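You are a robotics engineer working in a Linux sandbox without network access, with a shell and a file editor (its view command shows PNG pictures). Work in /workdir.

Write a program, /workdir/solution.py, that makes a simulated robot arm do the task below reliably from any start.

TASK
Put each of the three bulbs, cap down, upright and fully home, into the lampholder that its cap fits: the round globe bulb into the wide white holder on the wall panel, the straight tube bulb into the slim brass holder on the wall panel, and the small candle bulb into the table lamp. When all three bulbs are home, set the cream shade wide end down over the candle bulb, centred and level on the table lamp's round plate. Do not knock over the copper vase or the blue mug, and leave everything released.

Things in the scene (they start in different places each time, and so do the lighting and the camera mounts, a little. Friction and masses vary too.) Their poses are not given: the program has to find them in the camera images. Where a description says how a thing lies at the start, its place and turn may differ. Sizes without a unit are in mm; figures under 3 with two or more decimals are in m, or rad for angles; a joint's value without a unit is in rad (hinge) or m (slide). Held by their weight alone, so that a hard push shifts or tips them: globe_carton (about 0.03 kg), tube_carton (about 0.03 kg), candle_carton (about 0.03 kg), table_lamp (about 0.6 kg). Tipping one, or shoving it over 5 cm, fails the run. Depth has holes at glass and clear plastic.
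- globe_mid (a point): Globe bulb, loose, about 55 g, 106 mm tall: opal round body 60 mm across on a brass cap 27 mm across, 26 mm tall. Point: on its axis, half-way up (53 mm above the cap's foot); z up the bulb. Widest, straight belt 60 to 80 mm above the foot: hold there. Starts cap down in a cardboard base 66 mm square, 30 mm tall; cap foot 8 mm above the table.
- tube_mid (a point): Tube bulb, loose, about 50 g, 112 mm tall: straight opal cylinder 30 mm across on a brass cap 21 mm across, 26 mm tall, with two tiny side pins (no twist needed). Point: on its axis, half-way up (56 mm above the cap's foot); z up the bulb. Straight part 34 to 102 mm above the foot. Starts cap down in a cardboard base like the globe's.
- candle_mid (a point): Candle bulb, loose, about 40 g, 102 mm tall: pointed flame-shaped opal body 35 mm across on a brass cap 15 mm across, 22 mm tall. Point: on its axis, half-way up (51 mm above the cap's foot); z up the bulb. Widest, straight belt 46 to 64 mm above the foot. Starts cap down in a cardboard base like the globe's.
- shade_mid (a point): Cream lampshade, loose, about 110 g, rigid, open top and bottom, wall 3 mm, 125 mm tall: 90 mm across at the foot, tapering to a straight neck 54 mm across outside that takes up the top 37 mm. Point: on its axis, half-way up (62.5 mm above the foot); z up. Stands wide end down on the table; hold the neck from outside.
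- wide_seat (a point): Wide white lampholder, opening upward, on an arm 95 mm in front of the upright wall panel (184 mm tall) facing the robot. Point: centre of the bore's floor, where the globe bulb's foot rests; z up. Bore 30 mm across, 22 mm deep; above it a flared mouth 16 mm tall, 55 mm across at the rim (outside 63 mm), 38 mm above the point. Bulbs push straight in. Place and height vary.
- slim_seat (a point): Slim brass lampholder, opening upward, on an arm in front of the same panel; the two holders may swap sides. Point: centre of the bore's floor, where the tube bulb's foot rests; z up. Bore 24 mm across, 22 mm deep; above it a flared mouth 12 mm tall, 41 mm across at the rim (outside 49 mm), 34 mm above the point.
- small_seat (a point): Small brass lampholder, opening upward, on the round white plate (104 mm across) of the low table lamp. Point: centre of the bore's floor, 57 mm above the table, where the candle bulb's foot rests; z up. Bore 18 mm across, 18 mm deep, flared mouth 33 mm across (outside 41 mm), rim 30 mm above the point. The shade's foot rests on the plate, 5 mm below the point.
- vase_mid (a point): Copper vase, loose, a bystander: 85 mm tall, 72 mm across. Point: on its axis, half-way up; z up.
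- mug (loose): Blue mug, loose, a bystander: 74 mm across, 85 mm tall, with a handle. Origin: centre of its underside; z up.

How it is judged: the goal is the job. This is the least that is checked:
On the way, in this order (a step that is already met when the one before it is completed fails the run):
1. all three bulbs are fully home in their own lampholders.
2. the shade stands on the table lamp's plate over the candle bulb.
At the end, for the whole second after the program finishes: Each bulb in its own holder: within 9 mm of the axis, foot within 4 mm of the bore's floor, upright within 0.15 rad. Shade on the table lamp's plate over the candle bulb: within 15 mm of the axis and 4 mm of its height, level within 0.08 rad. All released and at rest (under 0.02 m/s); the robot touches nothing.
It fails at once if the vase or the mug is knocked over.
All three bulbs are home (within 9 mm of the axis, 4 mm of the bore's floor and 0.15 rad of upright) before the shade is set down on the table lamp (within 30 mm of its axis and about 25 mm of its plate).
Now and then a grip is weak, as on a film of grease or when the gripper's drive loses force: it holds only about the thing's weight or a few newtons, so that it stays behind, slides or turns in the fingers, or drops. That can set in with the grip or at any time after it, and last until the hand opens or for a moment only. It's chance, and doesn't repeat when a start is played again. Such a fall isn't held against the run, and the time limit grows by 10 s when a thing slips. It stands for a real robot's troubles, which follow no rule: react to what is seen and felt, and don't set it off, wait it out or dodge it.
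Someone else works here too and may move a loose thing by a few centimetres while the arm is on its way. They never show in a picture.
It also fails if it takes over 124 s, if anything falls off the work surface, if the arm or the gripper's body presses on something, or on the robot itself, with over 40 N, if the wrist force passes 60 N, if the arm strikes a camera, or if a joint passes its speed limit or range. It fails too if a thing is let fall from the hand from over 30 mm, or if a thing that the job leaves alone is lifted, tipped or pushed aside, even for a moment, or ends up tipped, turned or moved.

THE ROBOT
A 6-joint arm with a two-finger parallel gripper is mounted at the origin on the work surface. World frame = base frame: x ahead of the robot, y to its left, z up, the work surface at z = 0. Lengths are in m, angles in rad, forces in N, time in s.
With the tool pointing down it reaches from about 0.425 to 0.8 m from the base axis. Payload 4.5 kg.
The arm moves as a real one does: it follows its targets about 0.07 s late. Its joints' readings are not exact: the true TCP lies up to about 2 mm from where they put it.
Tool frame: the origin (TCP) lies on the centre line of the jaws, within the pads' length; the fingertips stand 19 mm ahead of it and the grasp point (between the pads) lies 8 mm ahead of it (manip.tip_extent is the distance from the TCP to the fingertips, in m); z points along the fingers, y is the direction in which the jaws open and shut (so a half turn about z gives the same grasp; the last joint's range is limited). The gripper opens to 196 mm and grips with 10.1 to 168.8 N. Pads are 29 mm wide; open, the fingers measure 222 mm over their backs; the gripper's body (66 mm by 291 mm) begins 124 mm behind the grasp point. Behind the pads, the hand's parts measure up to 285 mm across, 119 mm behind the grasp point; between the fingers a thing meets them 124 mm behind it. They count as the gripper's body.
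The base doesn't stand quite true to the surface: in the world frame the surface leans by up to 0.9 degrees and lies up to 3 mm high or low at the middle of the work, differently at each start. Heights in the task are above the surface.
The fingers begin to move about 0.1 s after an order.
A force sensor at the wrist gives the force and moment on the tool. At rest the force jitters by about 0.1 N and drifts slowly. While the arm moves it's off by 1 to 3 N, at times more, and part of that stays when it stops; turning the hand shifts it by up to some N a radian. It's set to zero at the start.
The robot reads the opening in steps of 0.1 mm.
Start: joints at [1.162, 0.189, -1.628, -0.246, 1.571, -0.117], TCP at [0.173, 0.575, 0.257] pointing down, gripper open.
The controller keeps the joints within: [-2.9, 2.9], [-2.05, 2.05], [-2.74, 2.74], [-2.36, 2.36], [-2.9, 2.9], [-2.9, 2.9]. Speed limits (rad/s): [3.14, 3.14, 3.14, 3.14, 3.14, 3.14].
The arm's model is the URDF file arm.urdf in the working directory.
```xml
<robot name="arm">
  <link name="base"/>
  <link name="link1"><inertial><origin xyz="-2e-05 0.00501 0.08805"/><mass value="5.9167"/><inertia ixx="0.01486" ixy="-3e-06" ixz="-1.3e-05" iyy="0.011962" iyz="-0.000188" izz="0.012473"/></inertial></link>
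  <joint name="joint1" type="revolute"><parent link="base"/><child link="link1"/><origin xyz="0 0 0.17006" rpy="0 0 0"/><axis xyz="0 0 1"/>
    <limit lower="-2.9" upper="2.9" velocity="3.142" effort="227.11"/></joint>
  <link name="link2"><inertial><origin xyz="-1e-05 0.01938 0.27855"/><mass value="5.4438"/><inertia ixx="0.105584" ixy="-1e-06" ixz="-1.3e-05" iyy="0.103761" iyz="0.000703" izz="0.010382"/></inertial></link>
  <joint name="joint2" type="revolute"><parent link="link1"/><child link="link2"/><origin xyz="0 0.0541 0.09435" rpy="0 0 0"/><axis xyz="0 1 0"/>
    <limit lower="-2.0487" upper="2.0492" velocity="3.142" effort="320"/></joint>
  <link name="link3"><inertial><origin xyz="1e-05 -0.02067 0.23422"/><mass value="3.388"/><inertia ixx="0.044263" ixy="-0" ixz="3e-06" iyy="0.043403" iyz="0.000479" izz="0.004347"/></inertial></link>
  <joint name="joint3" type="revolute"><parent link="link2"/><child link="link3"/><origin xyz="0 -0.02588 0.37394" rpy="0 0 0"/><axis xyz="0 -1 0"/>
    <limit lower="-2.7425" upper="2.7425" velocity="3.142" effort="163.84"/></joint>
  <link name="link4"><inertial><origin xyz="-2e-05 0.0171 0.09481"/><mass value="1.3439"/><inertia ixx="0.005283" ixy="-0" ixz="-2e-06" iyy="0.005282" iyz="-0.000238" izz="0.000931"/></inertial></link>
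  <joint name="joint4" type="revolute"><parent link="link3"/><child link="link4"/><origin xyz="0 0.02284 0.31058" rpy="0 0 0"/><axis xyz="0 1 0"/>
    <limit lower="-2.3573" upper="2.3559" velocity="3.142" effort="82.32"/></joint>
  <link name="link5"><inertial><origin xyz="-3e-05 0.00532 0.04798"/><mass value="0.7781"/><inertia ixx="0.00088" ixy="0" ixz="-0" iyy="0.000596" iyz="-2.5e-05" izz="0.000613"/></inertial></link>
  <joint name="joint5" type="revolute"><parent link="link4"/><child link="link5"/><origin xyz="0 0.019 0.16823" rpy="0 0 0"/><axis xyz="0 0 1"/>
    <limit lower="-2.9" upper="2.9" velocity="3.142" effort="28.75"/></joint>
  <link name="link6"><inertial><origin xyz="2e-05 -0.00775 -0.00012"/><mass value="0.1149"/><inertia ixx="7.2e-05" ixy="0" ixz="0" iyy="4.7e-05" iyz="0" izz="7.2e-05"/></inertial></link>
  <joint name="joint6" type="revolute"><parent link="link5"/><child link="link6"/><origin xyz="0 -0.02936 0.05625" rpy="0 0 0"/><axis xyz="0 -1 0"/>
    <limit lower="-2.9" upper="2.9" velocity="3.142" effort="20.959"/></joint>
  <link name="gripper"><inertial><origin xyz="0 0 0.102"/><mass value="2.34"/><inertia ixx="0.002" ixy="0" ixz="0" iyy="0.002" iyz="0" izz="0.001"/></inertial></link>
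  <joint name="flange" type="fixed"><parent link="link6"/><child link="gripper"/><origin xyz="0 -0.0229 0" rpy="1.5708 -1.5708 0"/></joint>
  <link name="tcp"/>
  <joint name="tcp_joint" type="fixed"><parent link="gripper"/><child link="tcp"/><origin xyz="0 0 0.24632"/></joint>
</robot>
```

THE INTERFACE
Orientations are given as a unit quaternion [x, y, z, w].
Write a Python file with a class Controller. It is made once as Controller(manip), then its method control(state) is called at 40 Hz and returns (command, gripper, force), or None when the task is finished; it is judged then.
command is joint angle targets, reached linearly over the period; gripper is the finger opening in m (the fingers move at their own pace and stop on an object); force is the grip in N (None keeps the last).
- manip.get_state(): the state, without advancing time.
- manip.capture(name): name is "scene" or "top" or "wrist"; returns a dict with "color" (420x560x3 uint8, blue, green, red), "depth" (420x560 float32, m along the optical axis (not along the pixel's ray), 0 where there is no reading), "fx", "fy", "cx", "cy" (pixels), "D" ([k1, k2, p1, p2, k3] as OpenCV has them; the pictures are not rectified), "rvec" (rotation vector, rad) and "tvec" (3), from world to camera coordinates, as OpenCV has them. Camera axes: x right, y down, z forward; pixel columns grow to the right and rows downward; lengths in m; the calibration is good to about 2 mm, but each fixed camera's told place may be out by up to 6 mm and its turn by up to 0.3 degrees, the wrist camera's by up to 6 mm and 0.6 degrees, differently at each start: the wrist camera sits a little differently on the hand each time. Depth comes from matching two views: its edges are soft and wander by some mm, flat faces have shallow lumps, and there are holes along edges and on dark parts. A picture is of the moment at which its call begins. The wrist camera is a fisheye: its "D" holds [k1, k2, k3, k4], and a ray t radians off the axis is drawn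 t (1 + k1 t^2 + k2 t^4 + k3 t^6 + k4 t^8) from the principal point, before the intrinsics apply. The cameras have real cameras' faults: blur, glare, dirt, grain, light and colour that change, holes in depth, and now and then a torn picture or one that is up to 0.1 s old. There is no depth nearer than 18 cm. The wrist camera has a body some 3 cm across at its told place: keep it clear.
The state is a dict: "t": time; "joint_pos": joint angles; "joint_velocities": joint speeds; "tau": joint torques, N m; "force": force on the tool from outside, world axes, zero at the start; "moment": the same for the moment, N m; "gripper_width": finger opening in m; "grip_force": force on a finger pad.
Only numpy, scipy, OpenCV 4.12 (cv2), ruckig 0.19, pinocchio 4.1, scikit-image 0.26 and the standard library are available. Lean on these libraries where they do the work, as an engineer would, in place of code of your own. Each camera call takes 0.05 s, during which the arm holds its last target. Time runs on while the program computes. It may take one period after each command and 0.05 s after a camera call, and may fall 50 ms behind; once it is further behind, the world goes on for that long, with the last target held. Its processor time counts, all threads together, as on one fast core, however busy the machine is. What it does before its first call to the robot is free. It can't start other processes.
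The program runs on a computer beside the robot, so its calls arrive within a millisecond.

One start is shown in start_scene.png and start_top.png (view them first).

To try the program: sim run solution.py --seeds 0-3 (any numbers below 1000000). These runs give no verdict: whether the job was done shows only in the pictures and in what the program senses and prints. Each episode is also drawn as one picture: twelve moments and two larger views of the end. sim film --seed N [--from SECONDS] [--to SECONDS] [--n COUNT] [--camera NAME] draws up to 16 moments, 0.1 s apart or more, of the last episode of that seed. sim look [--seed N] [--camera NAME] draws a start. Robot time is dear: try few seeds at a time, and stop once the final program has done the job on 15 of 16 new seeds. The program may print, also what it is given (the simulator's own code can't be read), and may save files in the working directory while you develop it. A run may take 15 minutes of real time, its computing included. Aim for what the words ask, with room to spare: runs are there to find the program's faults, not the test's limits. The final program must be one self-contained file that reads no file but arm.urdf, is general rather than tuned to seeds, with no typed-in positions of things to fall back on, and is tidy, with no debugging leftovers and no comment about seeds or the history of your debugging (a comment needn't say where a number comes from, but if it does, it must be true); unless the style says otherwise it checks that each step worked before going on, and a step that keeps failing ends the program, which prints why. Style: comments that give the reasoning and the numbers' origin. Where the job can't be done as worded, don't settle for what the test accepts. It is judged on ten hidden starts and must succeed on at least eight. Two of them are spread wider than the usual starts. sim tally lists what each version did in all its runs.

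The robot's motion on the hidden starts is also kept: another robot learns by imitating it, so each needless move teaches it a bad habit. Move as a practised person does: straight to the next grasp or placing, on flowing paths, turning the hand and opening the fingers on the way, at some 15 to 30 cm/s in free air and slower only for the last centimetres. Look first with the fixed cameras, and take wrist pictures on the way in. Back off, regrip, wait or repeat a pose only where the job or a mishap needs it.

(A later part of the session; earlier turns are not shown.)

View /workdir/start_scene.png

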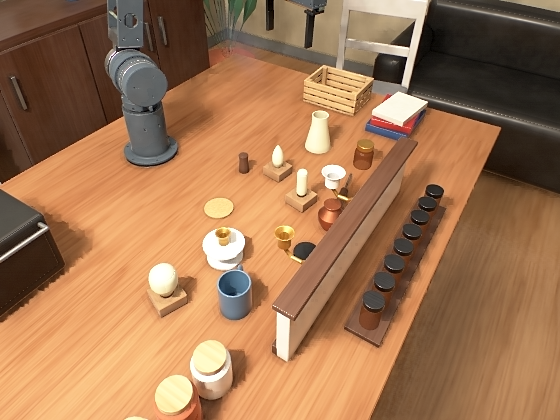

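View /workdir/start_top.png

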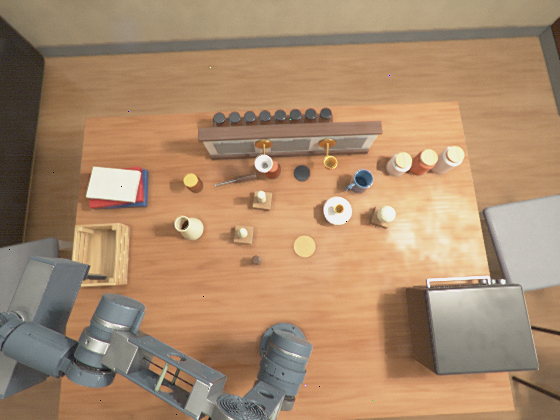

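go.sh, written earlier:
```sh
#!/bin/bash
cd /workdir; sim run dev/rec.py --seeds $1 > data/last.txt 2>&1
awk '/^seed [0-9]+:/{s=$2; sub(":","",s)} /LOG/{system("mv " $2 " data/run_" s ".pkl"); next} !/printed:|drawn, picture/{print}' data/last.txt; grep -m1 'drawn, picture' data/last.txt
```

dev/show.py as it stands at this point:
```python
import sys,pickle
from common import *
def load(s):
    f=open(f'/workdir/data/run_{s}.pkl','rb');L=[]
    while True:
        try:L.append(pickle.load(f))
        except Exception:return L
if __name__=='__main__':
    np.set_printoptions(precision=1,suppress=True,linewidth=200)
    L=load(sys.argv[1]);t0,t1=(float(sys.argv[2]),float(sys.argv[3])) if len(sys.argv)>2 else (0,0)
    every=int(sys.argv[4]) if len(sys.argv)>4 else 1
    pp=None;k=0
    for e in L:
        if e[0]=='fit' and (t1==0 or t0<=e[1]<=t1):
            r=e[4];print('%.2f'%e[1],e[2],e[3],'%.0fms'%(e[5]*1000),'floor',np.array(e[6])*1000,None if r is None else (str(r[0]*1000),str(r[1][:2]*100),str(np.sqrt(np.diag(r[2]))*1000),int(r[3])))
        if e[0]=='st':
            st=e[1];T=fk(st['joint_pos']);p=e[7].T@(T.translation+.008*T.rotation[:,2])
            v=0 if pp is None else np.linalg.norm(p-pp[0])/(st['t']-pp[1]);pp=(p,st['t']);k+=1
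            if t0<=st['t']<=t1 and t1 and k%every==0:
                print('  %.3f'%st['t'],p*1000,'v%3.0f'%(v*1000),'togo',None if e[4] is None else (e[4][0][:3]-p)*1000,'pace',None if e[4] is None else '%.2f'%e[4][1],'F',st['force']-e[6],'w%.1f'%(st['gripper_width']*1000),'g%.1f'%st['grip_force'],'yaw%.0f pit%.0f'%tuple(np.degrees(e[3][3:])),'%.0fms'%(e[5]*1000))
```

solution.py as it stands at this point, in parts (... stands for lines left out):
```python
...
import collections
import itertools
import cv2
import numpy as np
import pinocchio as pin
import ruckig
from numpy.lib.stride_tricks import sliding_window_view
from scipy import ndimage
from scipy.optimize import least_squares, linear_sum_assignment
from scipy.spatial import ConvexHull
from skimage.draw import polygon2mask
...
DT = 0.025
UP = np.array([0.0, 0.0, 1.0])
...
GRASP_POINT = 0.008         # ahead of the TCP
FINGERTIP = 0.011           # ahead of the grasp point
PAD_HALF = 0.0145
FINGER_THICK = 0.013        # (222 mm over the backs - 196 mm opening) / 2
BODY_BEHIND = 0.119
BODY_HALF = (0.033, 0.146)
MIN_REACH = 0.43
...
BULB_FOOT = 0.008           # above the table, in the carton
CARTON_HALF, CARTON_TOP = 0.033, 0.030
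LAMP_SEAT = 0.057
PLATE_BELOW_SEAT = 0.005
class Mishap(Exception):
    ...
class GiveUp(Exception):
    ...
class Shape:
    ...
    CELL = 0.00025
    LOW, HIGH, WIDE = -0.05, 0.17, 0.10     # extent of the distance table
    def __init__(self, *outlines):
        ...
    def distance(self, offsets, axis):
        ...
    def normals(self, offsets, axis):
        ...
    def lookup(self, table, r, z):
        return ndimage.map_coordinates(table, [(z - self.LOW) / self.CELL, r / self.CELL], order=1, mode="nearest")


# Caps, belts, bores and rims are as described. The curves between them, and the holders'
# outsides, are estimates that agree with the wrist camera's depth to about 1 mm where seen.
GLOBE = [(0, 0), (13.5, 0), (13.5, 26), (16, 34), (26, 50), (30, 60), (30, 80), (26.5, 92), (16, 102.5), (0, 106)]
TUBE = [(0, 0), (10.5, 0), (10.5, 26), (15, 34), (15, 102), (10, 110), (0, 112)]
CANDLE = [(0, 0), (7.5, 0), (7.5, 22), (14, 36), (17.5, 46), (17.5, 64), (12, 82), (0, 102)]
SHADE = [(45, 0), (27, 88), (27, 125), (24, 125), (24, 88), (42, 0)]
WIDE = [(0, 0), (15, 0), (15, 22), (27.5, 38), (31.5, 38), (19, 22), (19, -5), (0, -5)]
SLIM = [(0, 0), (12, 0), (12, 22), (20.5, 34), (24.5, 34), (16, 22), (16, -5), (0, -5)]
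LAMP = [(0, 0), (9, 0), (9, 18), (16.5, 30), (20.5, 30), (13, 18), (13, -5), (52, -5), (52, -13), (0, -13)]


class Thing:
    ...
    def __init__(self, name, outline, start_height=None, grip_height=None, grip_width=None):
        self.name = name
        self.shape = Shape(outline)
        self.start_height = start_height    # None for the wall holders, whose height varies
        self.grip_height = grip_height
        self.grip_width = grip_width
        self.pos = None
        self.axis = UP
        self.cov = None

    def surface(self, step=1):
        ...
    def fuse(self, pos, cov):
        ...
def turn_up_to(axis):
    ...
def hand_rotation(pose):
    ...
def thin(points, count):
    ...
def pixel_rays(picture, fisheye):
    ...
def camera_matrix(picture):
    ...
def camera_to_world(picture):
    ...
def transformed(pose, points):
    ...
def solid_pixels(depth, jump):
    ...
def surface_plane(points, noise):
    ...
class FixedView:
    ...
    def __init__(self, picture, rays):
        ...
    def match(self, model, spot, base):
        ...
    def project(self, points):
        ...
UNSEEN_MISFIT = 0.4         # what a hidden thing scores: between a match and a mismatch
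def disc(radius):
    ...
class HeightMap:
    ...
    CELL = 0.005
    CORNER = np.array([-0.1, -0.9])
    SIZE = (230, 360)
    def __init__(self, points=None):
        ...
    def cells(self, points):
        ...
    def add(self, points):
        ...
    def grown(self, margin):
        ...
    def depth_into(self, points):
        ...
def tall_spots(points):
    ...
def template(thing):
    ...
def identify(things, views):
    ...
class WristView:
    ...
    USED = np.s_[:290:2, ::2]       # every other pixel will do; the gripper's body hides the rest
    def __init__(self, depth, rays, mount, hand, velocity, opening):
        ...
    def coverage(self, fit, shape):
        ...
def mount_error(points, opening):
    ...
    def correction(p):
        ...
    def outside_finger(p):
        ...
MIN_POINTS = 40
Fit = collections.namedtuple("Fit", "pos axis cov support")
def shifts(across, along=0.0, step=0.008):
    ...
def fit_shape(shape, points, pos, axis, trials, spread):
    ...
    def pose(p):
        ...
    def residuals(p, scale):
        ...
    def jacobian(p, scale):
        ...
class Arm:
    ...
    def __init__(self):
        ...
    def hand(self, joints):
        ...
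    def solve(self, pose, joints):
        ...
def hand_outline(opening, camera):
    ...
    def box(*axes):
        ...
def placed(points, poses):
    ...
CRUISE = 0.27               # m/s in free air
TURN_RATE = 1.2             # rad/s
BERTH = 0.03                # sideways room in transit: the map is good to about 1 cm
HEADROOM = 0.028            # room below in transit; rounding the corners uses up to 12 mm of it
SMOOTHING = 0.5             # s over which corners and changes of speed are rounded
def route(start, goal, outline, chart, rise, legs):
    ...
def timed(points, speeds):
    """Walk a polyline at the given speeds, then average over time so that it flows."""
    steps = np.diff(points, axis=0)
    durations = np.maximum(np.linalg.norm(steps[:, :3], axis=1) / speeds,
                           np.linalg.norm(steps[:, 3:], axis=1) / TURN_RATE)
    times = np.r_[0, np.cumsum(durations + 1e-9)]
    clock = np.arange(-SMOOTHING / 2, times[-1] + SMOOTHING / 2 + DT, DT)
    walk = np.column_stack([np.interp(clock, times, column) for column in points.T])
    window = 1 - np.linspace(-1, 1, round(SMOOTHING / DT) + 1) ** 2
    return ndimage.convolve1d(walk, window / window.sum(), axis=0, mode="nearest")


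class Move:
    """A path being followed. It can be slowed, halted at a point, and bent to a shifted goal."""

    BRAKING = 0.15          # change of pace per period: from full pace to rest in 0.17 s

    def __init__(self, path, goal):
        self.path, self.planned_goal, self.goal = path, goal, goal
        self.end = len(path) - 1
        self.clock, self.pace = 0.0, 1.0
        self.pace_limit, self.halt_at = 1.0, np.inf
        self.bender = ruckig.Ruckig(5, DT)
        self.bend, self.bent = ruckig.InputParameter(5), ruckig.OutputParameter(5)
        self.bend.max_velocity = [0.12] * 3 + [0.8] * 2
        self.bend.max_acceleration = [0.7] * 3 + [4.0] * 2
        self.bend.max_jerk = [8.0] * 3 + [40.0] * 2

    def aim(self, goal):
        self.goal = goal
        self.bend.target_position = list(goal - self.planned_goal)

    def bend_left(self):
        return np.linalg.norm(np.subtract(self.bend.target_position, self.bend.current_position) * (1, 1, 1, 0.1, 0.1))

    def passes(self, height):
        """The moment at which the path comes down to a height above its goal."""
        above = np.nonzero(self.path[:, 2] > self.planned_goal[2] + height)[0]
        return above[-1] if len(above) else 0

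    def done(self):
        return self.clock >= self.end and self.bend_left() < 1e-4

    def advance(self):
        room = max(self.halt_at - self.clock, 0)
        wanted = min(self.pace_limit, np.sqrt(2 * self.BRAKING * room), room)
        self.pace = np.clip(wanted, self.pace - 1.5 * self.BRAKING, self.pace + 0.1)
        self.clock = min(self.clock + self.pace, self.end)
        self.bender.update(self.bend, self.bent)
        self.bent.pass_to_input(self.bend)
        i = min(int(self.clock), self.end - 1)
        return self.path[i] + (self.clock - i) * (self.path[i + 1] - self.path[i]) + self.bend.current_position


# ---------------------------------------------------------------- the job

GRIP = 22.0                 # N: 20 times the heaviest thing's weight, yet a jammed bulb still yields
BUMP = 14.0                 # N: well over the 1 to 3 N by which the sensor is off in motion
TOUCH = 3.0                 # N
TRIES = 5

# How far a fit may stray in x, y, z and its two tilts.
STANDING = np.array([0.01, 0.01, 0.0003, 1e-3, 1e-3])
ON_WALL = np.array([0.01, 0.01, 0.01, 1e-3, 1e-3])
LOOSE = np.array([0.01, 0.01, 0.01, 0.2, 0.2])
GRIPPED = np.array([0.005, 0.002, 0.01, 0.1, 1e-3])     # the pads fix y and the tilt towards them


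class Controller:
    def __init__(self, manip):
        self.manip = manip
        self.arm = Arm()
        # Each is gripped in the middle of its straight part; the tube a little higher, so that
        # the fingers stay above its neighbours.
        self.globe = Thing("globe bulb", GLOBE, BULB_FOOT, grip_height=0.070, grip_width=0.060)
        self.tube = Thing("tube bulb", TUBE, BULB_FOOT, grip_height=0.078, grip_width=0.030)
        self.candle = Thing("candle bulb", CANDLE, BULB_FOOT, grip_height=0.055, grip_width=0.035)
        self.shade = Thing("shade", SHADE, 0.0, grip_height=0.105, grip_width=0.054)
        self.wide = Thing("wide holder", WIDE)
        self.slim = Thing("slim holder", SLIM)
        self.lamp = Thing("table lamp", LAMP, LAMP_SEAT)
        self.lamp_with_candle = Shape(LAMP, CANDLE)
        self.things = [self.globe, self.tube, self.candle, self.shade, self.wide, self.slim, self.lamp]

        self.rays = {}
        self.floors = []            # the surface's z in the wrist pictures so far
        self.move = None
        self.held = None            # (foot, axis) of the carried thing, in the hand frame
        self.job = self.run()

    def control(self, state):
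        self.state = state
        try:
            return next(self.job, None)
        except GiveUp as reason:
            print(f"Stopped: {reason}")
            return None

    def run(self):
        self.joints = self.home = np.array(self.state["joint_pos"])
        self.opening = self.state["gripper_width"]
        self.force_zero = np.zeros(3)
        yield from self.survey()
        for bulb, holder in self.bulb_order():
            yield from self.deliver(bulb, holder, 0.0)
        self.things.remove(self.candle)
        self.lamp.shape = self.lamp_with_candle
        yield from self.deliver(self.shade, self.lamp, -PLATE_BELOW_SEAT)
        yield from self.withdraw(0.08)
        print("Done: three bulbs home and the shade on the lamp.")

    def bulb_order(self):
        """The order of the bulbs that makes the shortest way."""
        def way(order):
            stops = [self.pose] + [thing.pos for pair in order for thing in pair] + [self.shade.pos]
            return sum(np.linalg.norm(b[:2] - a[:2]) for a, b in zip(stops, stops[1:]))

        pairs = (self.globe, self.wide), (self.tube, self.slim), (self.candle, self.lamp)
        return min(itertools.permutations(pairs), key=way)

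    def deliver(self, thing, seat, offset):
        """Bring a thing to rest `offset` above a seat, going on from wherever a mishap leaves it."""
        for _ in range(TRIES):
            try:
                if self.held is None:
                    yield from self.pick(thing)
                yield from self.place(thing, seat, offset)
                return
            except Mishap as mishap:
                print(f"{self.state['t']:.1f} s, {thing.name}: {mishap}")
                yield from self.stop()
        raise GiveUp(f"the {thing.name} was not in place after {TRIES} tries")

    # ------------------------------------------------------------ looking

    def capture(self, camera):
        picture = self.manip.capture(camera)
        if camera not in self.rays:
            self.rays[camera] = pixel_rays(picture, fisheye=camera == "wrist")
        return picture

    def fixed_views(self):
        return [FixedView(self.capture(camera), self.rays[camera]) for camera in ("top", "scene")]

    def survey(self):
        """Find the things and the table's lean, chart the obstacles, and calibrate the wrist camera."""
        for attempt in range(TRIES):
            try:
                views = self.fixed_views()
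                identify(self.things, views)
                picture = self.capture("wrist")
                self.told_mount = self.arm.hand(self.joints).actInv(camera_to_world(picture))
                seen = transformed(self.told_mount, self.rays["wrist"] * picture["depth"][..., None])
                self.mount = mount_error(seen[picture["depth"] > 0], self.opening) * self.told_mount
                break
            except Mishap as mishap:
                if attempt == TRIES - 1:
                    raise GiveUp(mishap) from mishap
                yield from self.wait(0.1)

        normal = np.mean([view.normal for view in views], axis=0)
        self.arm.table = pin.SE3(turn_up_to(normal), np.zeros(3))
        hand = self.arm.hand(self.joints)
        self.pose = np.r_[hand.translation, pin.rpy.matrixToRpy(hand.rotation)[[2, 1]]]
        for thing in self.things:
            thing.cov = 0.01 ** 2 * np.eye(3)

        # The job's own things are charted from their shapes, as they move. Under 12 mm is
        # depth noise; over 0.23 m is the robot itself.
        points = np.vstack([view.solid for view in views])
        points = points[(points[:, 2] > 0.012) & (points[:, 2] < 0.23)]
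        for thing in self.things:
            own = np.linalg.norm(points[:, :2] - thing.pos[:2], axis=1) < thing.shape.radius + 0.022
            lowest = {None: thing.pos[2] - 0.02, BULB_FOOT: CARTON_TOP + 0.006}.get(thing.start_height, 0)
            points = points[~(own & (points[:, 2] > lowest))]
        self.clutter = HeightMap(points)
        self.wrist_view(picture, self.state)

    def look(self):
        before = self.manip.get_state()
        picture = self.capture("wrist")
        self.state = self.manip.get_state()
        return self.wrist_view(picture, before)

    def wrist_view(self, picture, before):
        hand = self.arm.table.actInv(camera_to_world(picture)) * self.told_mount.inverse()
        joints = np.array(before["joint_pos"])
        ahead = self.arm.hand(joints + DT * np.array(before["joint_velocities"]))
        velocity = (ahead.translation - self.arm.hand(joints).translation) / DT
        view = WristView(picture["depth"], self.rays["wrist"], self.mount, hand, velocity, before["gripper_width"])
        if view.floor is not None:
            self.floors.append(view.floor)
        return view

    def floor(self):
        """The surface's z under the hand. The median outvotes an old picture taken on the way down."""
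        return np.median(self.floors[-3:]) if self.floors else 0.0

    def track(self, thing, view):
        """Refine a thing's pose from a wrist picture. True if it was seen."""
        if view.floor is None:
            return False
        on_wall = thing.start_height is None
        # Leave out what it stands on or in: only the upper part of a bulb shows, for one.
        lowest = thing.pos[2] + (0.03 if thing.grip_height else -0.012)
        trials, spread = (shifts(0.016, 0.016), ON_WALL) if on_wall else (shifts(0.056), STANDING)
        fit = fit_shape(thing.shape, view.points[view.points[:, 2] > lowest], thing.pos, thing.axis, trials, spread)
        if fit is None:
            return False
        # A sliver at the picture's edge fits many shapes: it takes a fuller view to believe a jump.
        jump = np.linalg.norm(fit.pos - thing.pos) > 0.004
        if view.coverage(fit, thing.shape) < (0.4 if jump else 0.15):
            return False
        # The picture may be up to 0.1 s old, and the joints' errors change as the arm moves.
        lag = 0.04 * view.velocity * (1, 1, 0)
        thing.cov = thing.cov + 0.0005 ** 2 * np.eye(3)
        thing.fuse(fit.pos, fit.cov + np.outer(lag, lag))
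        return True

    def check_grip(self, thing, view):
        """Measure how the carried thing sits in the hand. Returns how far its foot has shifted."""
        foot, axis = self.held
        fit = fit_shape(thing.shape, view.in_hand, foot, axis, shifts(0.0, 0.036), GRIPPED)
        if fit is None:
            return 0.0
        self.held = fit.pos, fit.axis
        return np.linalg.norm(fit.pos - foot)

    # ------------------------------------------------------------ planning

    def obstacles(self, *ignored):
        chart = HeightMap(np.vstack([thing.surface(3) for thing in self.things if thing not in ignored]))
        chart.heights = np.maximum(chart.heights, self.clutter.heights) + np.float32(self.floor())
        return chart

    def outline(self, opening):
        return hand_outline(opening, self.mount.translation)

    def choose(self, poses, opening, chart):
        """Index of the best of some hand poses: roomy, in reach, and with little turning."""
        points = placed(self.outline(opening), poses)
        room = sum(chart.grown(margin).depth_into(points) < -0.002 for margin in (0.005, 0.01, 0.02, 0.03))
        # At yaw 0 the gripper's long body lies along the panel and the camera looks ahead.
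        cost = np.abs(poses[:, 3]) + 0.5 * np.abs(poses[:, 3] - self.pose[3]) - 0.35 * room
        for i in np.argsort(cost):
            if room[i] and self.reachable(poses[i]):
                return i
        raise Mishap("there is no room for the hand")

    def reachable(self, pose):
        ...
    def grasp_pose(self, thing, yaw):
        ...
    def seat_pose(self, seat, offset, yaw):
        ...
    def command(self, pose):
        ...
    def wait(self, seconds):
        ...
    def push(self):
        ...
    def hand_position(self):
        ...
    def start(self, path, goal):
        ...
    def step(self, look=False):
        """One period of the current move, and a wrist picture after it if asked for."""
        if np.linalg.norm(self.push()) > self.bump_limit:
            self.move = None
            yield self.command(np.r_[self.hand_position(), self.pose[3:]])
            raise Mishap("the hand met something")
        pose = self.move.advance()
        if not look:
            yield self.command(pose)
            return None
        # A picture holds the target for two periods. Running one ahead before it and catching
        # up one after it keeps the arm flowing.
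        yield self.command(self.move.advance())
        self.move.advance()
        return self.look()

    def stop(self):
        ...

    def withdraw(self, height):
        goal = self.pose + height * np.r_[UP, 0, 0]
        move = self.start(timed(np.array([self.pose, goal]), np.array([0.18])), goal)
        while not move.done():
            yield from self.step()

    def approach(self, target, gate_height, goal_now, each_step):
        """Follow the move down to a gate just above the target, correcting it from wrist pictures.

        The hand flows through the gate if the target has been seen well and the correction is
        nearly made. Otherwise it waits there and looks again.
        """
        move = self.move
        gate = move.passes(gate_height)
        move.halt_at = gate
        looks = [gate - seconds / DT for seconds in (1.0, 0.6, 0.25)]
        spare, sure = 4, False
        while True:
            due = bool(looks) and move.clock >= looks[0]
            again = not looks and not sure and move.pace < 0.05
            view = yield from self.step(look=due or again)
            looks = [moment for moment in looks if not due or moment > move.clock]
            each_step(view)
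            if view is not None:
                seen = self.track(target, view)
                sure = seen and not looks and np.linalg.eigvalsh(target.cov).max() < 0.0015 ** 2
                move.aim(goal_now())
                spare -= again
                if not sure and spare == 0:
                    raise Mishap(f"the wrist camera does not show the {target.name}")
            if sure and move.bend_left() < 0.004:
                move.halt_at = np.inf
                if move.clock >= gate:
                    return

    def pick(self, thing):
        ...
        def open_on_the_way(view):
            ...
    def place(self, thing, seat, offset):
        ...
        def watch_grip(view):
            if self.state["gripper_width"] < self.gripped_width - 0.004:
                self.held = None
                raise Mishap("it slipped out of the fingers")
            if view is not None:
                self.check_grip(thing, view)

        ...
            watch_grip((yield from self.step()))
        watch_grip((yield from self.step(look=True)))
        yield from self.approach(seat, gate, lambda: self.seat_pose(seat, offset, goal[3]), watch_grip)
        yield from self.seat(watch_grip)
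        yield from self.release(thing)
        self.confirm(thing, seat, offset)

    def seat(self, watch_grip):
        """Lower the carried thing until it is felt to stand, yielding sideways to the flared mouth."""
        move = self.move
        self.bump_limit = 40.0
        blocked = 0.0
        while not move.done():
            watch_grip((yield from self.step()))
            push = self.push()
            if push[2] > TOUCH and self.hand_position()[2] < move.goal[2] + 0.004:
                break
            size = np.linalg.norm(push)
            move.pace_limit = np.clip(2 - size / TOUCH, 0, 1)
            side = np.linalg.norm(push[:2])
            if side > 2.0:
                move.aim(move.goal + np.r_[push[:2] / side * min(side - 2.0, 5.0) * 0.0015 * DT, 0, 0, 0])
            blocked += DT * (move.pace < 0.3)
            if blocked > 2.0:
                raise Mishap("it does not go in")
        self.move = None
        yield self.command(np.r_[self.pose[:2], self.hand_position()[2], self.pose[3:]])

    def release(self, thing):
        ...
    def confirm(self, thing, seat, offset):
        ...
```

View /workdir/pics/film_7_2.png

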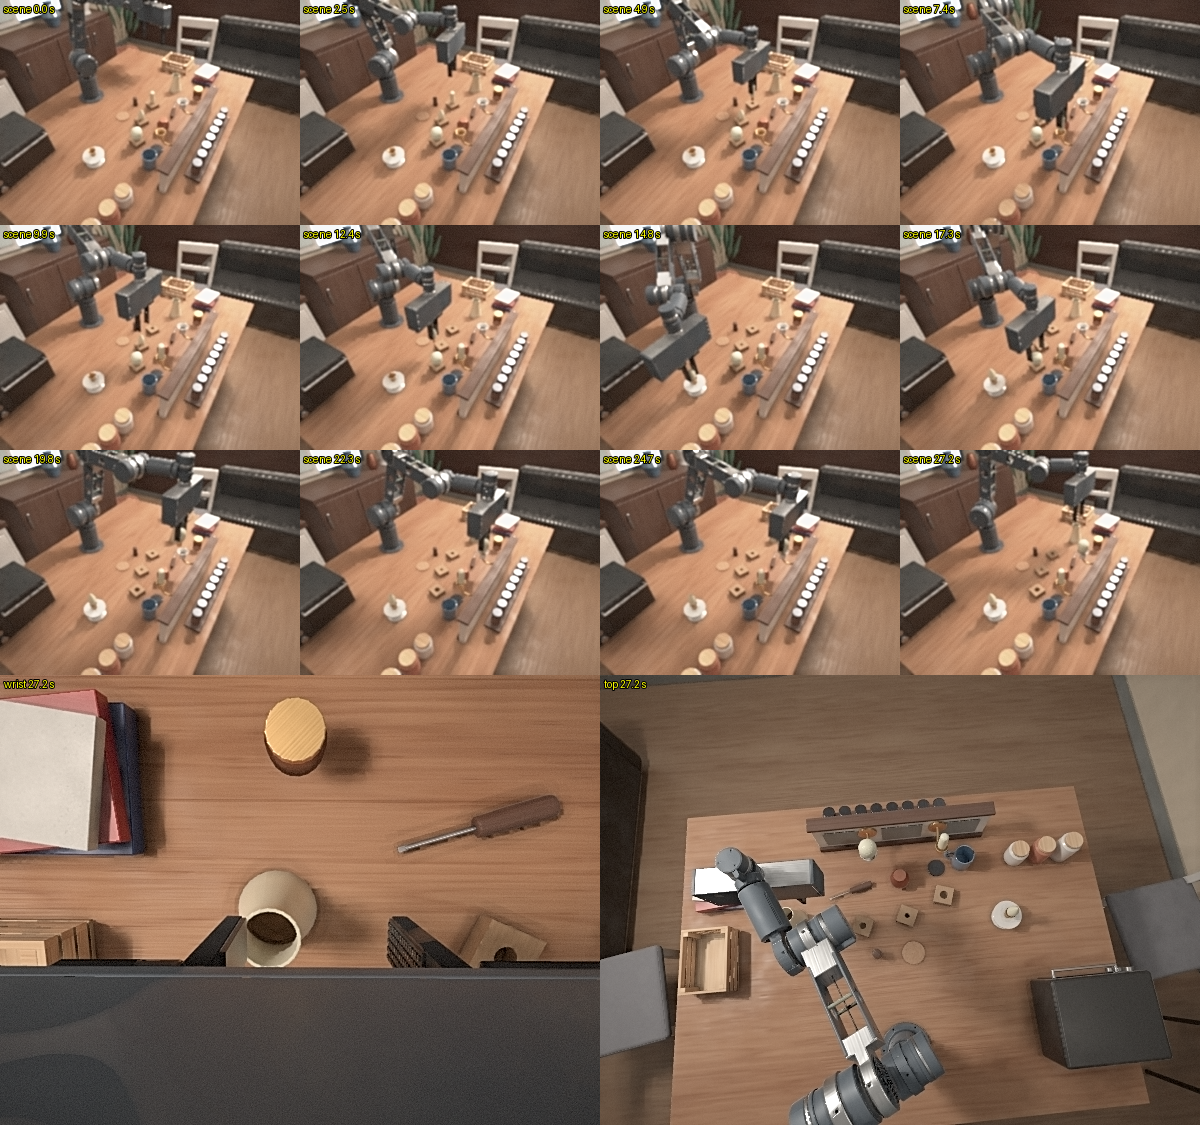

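```bash
cd /workdir/dev; cat > t5.py <<'E'
import sys,os;sys.path.insert(0,'/workdir');os.chdir('/workdir')
from show import load,scatter
from solution import *
L=load(2);caps=[e for e in L if e[0]=='cap']
class Mn:
    def get_state(s): return s.st
    def capture(s,n): return s.c[n]
m=Mn();m.c={x[1]:x[2] for x in caps[:3]};m.st=caps[0][3];c=Controller(m);c.control(m.st)
def view(t):
    e=min(caps,key=lambda e:abs(e[3]['t']+.05-t));return c.wrist_view(e[2],e[3])
ims=[]
for prof,items in ((CANDLE,[('h',12.11,(0,0,-.055)),('w',10.18,(.4628,-.0477,.008))]),(GLOBE,[('h',18.58,(0,0,-.07)),('w',17.06,(.5276,-.1925,.008))]),(TUBE,[('h',4.78,(0,0,-.078))])):
  for k,t,p in items:
    v=view(t);P=(v.in_hand if k=='h' else v.points)-p
    rz=np.c_[np.hypot(P[:,0],P[:,1]),P[:,2]];lo,hi=(0,.02),(.04,.12)
    im=scatter(rz[:0],lo,hi,9000)
    for msk,col in ((P[:,0]>abs(P[:,1]),(255,0,0)),(abs(P[:,0])<abs(P[:,1]),(0,150,0)),(-P[:,0]>abs(P[:,1]),(0,0,0))):
        for d in ((0,0),(1,0),(0,1),(1,1)): scatter(rz[msk]+np.array(d)/9000,lo,hi,9000,col,im)
    pr=np.array(prof)/1000;scatter(np.vstack([np.linspace(a,b,400) for a,b in zip(pr,pr[1:])]),lo,hi,9000,(0,0,255),im);ims.append(im)
cv2.imwrite('pics/t.png',np.hstack(ims))
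E
python3 t5.py
```

View /workdir/pics/t.png

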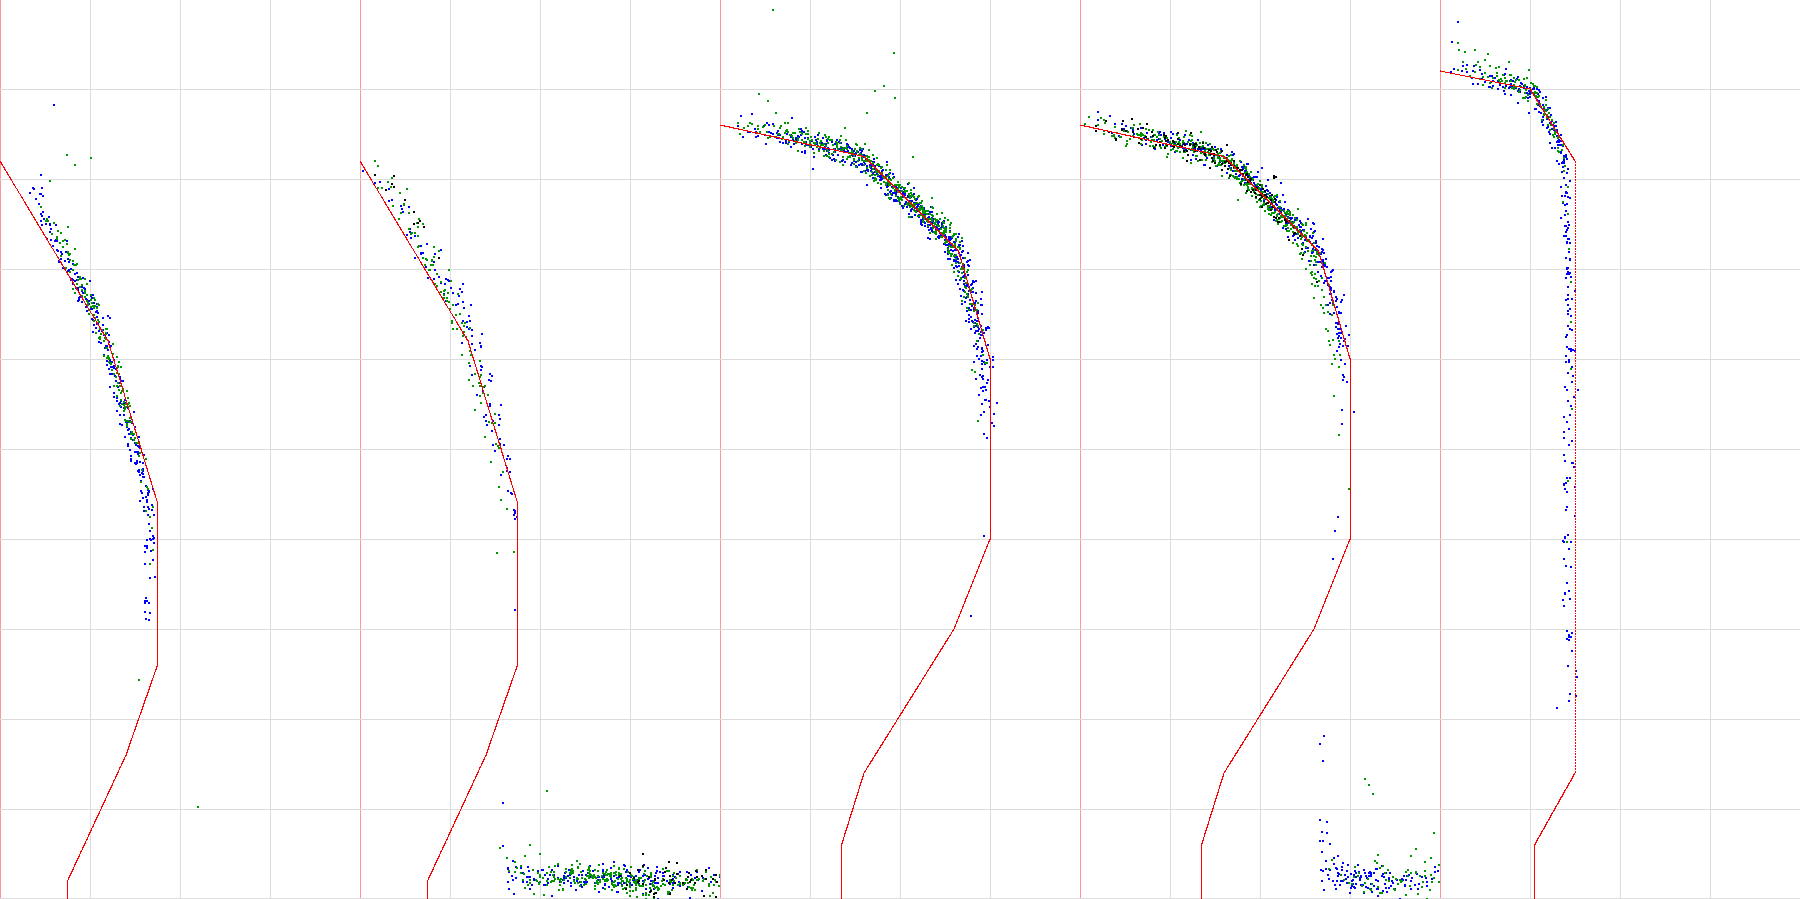

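```bash
cd /workdir; cat > dev/ed.py <<'E'
s=open('/workdir/solution.py').read()
def rep(a,b):
    global s
    assert s.count(a)==1,(s.count(a),a)
    s=s.replace(a,b)
def between(a,b,new):
    global s
    assert s.count(a)==1,(s.count(a),a)
    i=s.index(a);j=s.index(b,i) if b else len(s);s=s[:i]+new+s[j:]
def save(): open('/workdir/solution.py','w').write(s)
E
python3 - <<'E'
exec(open('dev/ed.py').read())
rep("(17.5, 64), (12, 82), (0, 102)]","(17.5, 64), (12.5, 82), (8.5, 91), (4, 100), (0, 102)]")
rep("        self.cov = None\n","        self.cov = None\n        self.height_known = start_height is not None\n")
between("    def track(self, thing, view):","    # ------------------------------------------------------------ planning",'''    def track(self, thing, view):
        """Refine a thing's pose from a wrist picture. True if the reading can be relied on."""
        if view.floor is None:
            return False
        on_wall = thing.start_height is None
        # Leave out what it stands on or in: only the upper part of a bulb shows, for one.
        lowest = thing.pos[2] + (0.03 if thing.grip_height else -0.012)
        # Half a flared mouth fits as well higher and further back, so a height once known is kept.
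        trials = shifts(0.016 if on_wall else 0.056, 0.0 if thing.height_known else 0.016)
        spread = STANDING if thing.height_known else ON_WALL
        fit = fit_shape(thing.shape, view.points[view.points[:, 2] > lowest], thing.pos, thing.axis, trials, spread)
        if fit is None:
            return False
        # A sliver at the picture's edge fits many shapes: it takes a fuller view to believe a jump.
        change = np.linalg.norm(fit.pos - thing.pos)
        coverage = view.coverage(fit, thing.shape)
        if coverage < (0.4 if change > 0.004 or not thing.height_known else 0.08):
            return False
        # Now and then a picture is up to 0.1 s old. That matters only if the hand moves sideways,
        # and then it shows as a clash with the reading before.
        drift = view.velocity * (1, 1, 0)
        reliable = np.linalg.norm(drift) < 0.02 or (change < 0.0025 and np.trace(thing.cov) < 0.005 ** 2)
        thing.cov = thing.cov + 0.0004 ** 2 * np.eye(3)     # the joints' errors change as the arm moves
        thing.fuse(fit.pos, fit.cov + np.outer(drift, drift) * 0.005 ** 2 + (0.0003 / coverage) ** 2 * np.eye(3))
        thing.height_known |= coverage > 0.7
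        return reliable

    def check_grip(self, thing, view):
        """See whether the carried thing has slid or turned. True unless that is still in doubt."""
        foot, axis = self.held
        fit = fit_shape(thing.shape, view.in_hand, foot, axis, shifts(0.0, 0.04), GRIPPED)
        if fit is None:
            return True
        # The tilt is read only to about 0.03 rad, worse on the round globe, so the pose from the
        # grasp stands until two pictures agree on another. A slide is plain in one picture.
        shift = fit.pos + thing.grip_height * fit.axis - foot - thing.grip_height * axis
        if np.linalg.norm(shift) > 0.003:
            self.held = foot + shift, axis
        before, self.axis_seen = self.axis_seen, fit.axis
        if np.linalg.norm(fit.axis - axis) < 0.07:
            return True
        if np.linalg.norm(fit.axis - before) < 0.05:
            self.held = fit.pos, fit.axis
            return True
        return False

''')
between("    def approach(self, target","    def seat(self, watch_grip):",'''    def approach(self, target, gate_height, goal_now, ready, first_look=None):
        """Follow the move down to a gate just above the target, correcting it from wrist pictures.

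        The hand flows through the gate if the target has been seen well, the correction is nearly
        made and `ready`, called each period with the picture if any, agrees. Otherwise it waits
        there and looks again.
        """
        move = self.move
        gate = move.passes(gate_height)
        move.halt_at = gate
        looks = [gate - seconds / DT for seconds in (1.0, 0.62, 0.3)]
        if first_look is not None and first_look < looks[0] - 0.2 / DT:
            looks.insert(0, first_look)
        spare, sure = 6, False
        while True:
            due = bool(looks) and move.clock >= looks[0]
            again = not looks and not sure and move.pace < 0.5
            view = yield from self.step(look=due or again)
            looks = [moment for moment in looks if not due or moment > move.clock]
            agreed = ready(view)
            if view is not None:
                sure = self.track(target, view) and not looks and (agreed or self.held is None)
                move.aim(goal_now())
                spare -= again
                if not sure and spare == 0:
                    raise Mishap(f"the wrist camera does not show the {target.name}")
            if sure and agreed and move.bend_left() < 0.004:
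                move.halt_at = np.inf
                if move.clock >= gate:
                    return

    def pick(self, thing):
        opening = thing.grip_width + 0.034
        poses = np.array([self.grasp_pose(thing, yaw) for yaw in np.radians(np.arange(-100, 101, 10))])
        goal = poses[self.choose(poses, opening, self.obstacles(thing))]
        gate = thing.shape.top - thing.grip_height + FINGERTIP + 0.008
        outline = np.vstack([self.outline(opening), self.outline(self.opening)])
        path = route(self.pose, goal, outline, self.obstacles().grown(BERTH), 0.0,
                     [(gate + 0.055, CRUISE), (0.0, 0.13)])
        move = self.start(path, goal)

        def fingers_open(view):
            if self.pose[2] > self.fingers_free or move.pace == 0:
                self.opening = opening
            return abs(self.state["gripper_width"] - opening) < 0.006

        yield from self.approach(thing, gate, lambda: self.grasp_pose(thing, goal[3]), fingers_open)
        # The fingers take 0.3 s to close in, so they are told before the hand is there.
        while not move.done():
            if move.clock > move.end - 0.25 / DT:
                self.opening = 0.0
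            yield from self.step()
        self.opening = 0.0
        for _ in range(round(0.8 / DT)):
            yield from self.wait(DT)
            if self.state["grip_force"] > 0.7 * GRIP:
                break
        width = self.state["gripper_width"]
        if abs(width - thing.grip_width) > 0.004:
            yield from self.release(thing)
            raise Mishap(f"the fingers closed to {width * 1000:.0f} mm")
        self.gripped_width = width
        self.held = -thing.grip_height * UP, UP
        self.axis_seen = UP

    def place(self, thing, seat, offset):
        poses = np.array([self.seat_pose(seat, offset, yaw) for yaw in np.radians(np.arange(-100, 101, 10))])
        goal = poses[self.choose(poses, thing.grip_width + 0.024, self.obstacles(thing, seat))]
        foot, axis = self.held
        load = foot + thin(thing.shape.surface, 300) @ turn_up_to(axis).T
        gate = seat.shape.top - offset + 0.008
        path = route(self.pose, goal, np.vstack([self.outline(thing.grip_width), load]),
                     self.obstacles(thing).grown(BERTH), 0.055,
                     [(gate + 0.045, CRUISE), (0.034, 0.11), (0.005, 0.06), (-0.005, 0.016)])
        self.start(path, goal)

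        def watch_grip(view):
            if self.state["gripper_width"] < self.gripped_width - 0.004:
                self.held = None
                raise Mishap("it slipped out of the fingers")
            return view is None or self.check_grip(thing, view)

        lifted = np.argmax(path[:, 2] > path[0, 2] + 0.03)
        yield from self.approach(seat, gate, lambda: self.seat_pose(seat, offset, goal[3]), watch_grip, lifted)
        yield from self.seat(watch_grip)
        yield from self.release(thing)
        self.confirm(thing, seat, offset)

''')
rep("        self.held = None\n\n    def confirm","        self.held = None\n        self.fingers_free = self.pose[2] + thing.shape.top - thing.grip_height + FINGERTIP + 0.01\n\n    def confirm")
rep("        self.move = None\n        self.held = None  ","        self.move = None\n        self.fingers_free = 0.0     # the height above which the fingers have left what they let go\n        self.held = None  ")
rep("""            if self.pose[2] > self.fingers_free or move.pace == 0:
                self.opening = opening
""","""            if self.pose[2] > self.fingers_free or move.pace == 0:
                self.opening, self.fingers_free = opening, 0.0
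""")
save()
s=open('dev/rec.py').read()
s=s.replace("d=dict(c)\n","d=dict(c); d['color']=c['color'][::2,::2].copy(); d['depth']=(np.minimum(c['depth'],3.2)*20000+.5).astype(np.uint16)\n")
open('dev/rec.py','w').write(s)
s=open('dev/show.py').read()
s=s.replace("        except Exception:return L","        except Exception:return L\n        if L[-1][0]=='cap' and L[-1][2]['depth'].dtype==np.uint16: L[-1][2]['depth']=L[-1][2]['depth'].astype(np.float32)/20000")
open('dev/show.py','w').write(s)
E
time dev/go.sh 2-5
```

```text
seed 2: ran (31.37 s, 0.24 s of it while the program computed)
  peaks (forces smoothed over 0.04 s; joint_speed as a share of its limit): {'wrist_N': 8.2, 'joint_speed': 0.39}; upsets: ['table_lamp was moved 19 mm at 12.0 s']
    Done: three bulbs home and the shade on the lamp.
seed 3: ran (28.57 s, 0.42 s of it while the program computed)
  peaks (forces smoothed over 0.04 s; joint_speed as a share of its limit): {'wrist_N': 7.75, 'joint_speed': 0.41}; upsets: ['table_lamp was moved 25 mm at 5.6 s']
    22.0 s, shade: the wrist camera does not show the shade
    23.3 s, shade: the wrist camera does not show the shade
    24.6 s, shade: the wrist camera does not show the shade
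    25.9 s, shade: the wrist camera does not show the shade
    27.3 s, shade: the wrist camera does not show the shade
    Stopped: the shade was not in place after 5 tries
seed 4: ran (40.69 s, 0.24 s of it while the program computed)
  peaks (forces smoothed over 0.04 s; joint_speed as a share of its limit): {'wrist_N': 8.06, 'joint_speed': 0.34}
    31.3 s, shade: it does not stand home
    35.4 s, shade: the wrist camera does not show the shade
    36.7 s, shade: the wrist camera does not show the shade
    38.1 s, shade: the wrist camera does not show the shade
    39.4 s, shade: the wrist camera does not show the shade
    Stopped: the shade was not in place after 5 tries
seed 5: ran (33.34 s, 0.34 s of it while the program computed)
  peaks (forces smoothed over 0.04 s; joint_speed as a share of its limit): {'wrist_N': 8.06, 'joint_speed': 0.43}
    13.6 s, tube bulb: it does not stand home
    18.2 s, tube bulb: it does not stand home
    22.9 s, tube bulb: it does not stand home
    27.4 s, tube bulb: it does not stand home
    32.0 s, tube bulb: it does not stand home
    Stopped: the tube bulb was not in place after 5 tries
4 run
seed 2 drawn, picture: /workdir/pics/film_11_2.png

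real	4m6.828s
user	0m0.107s
sys	0m0.062s
```

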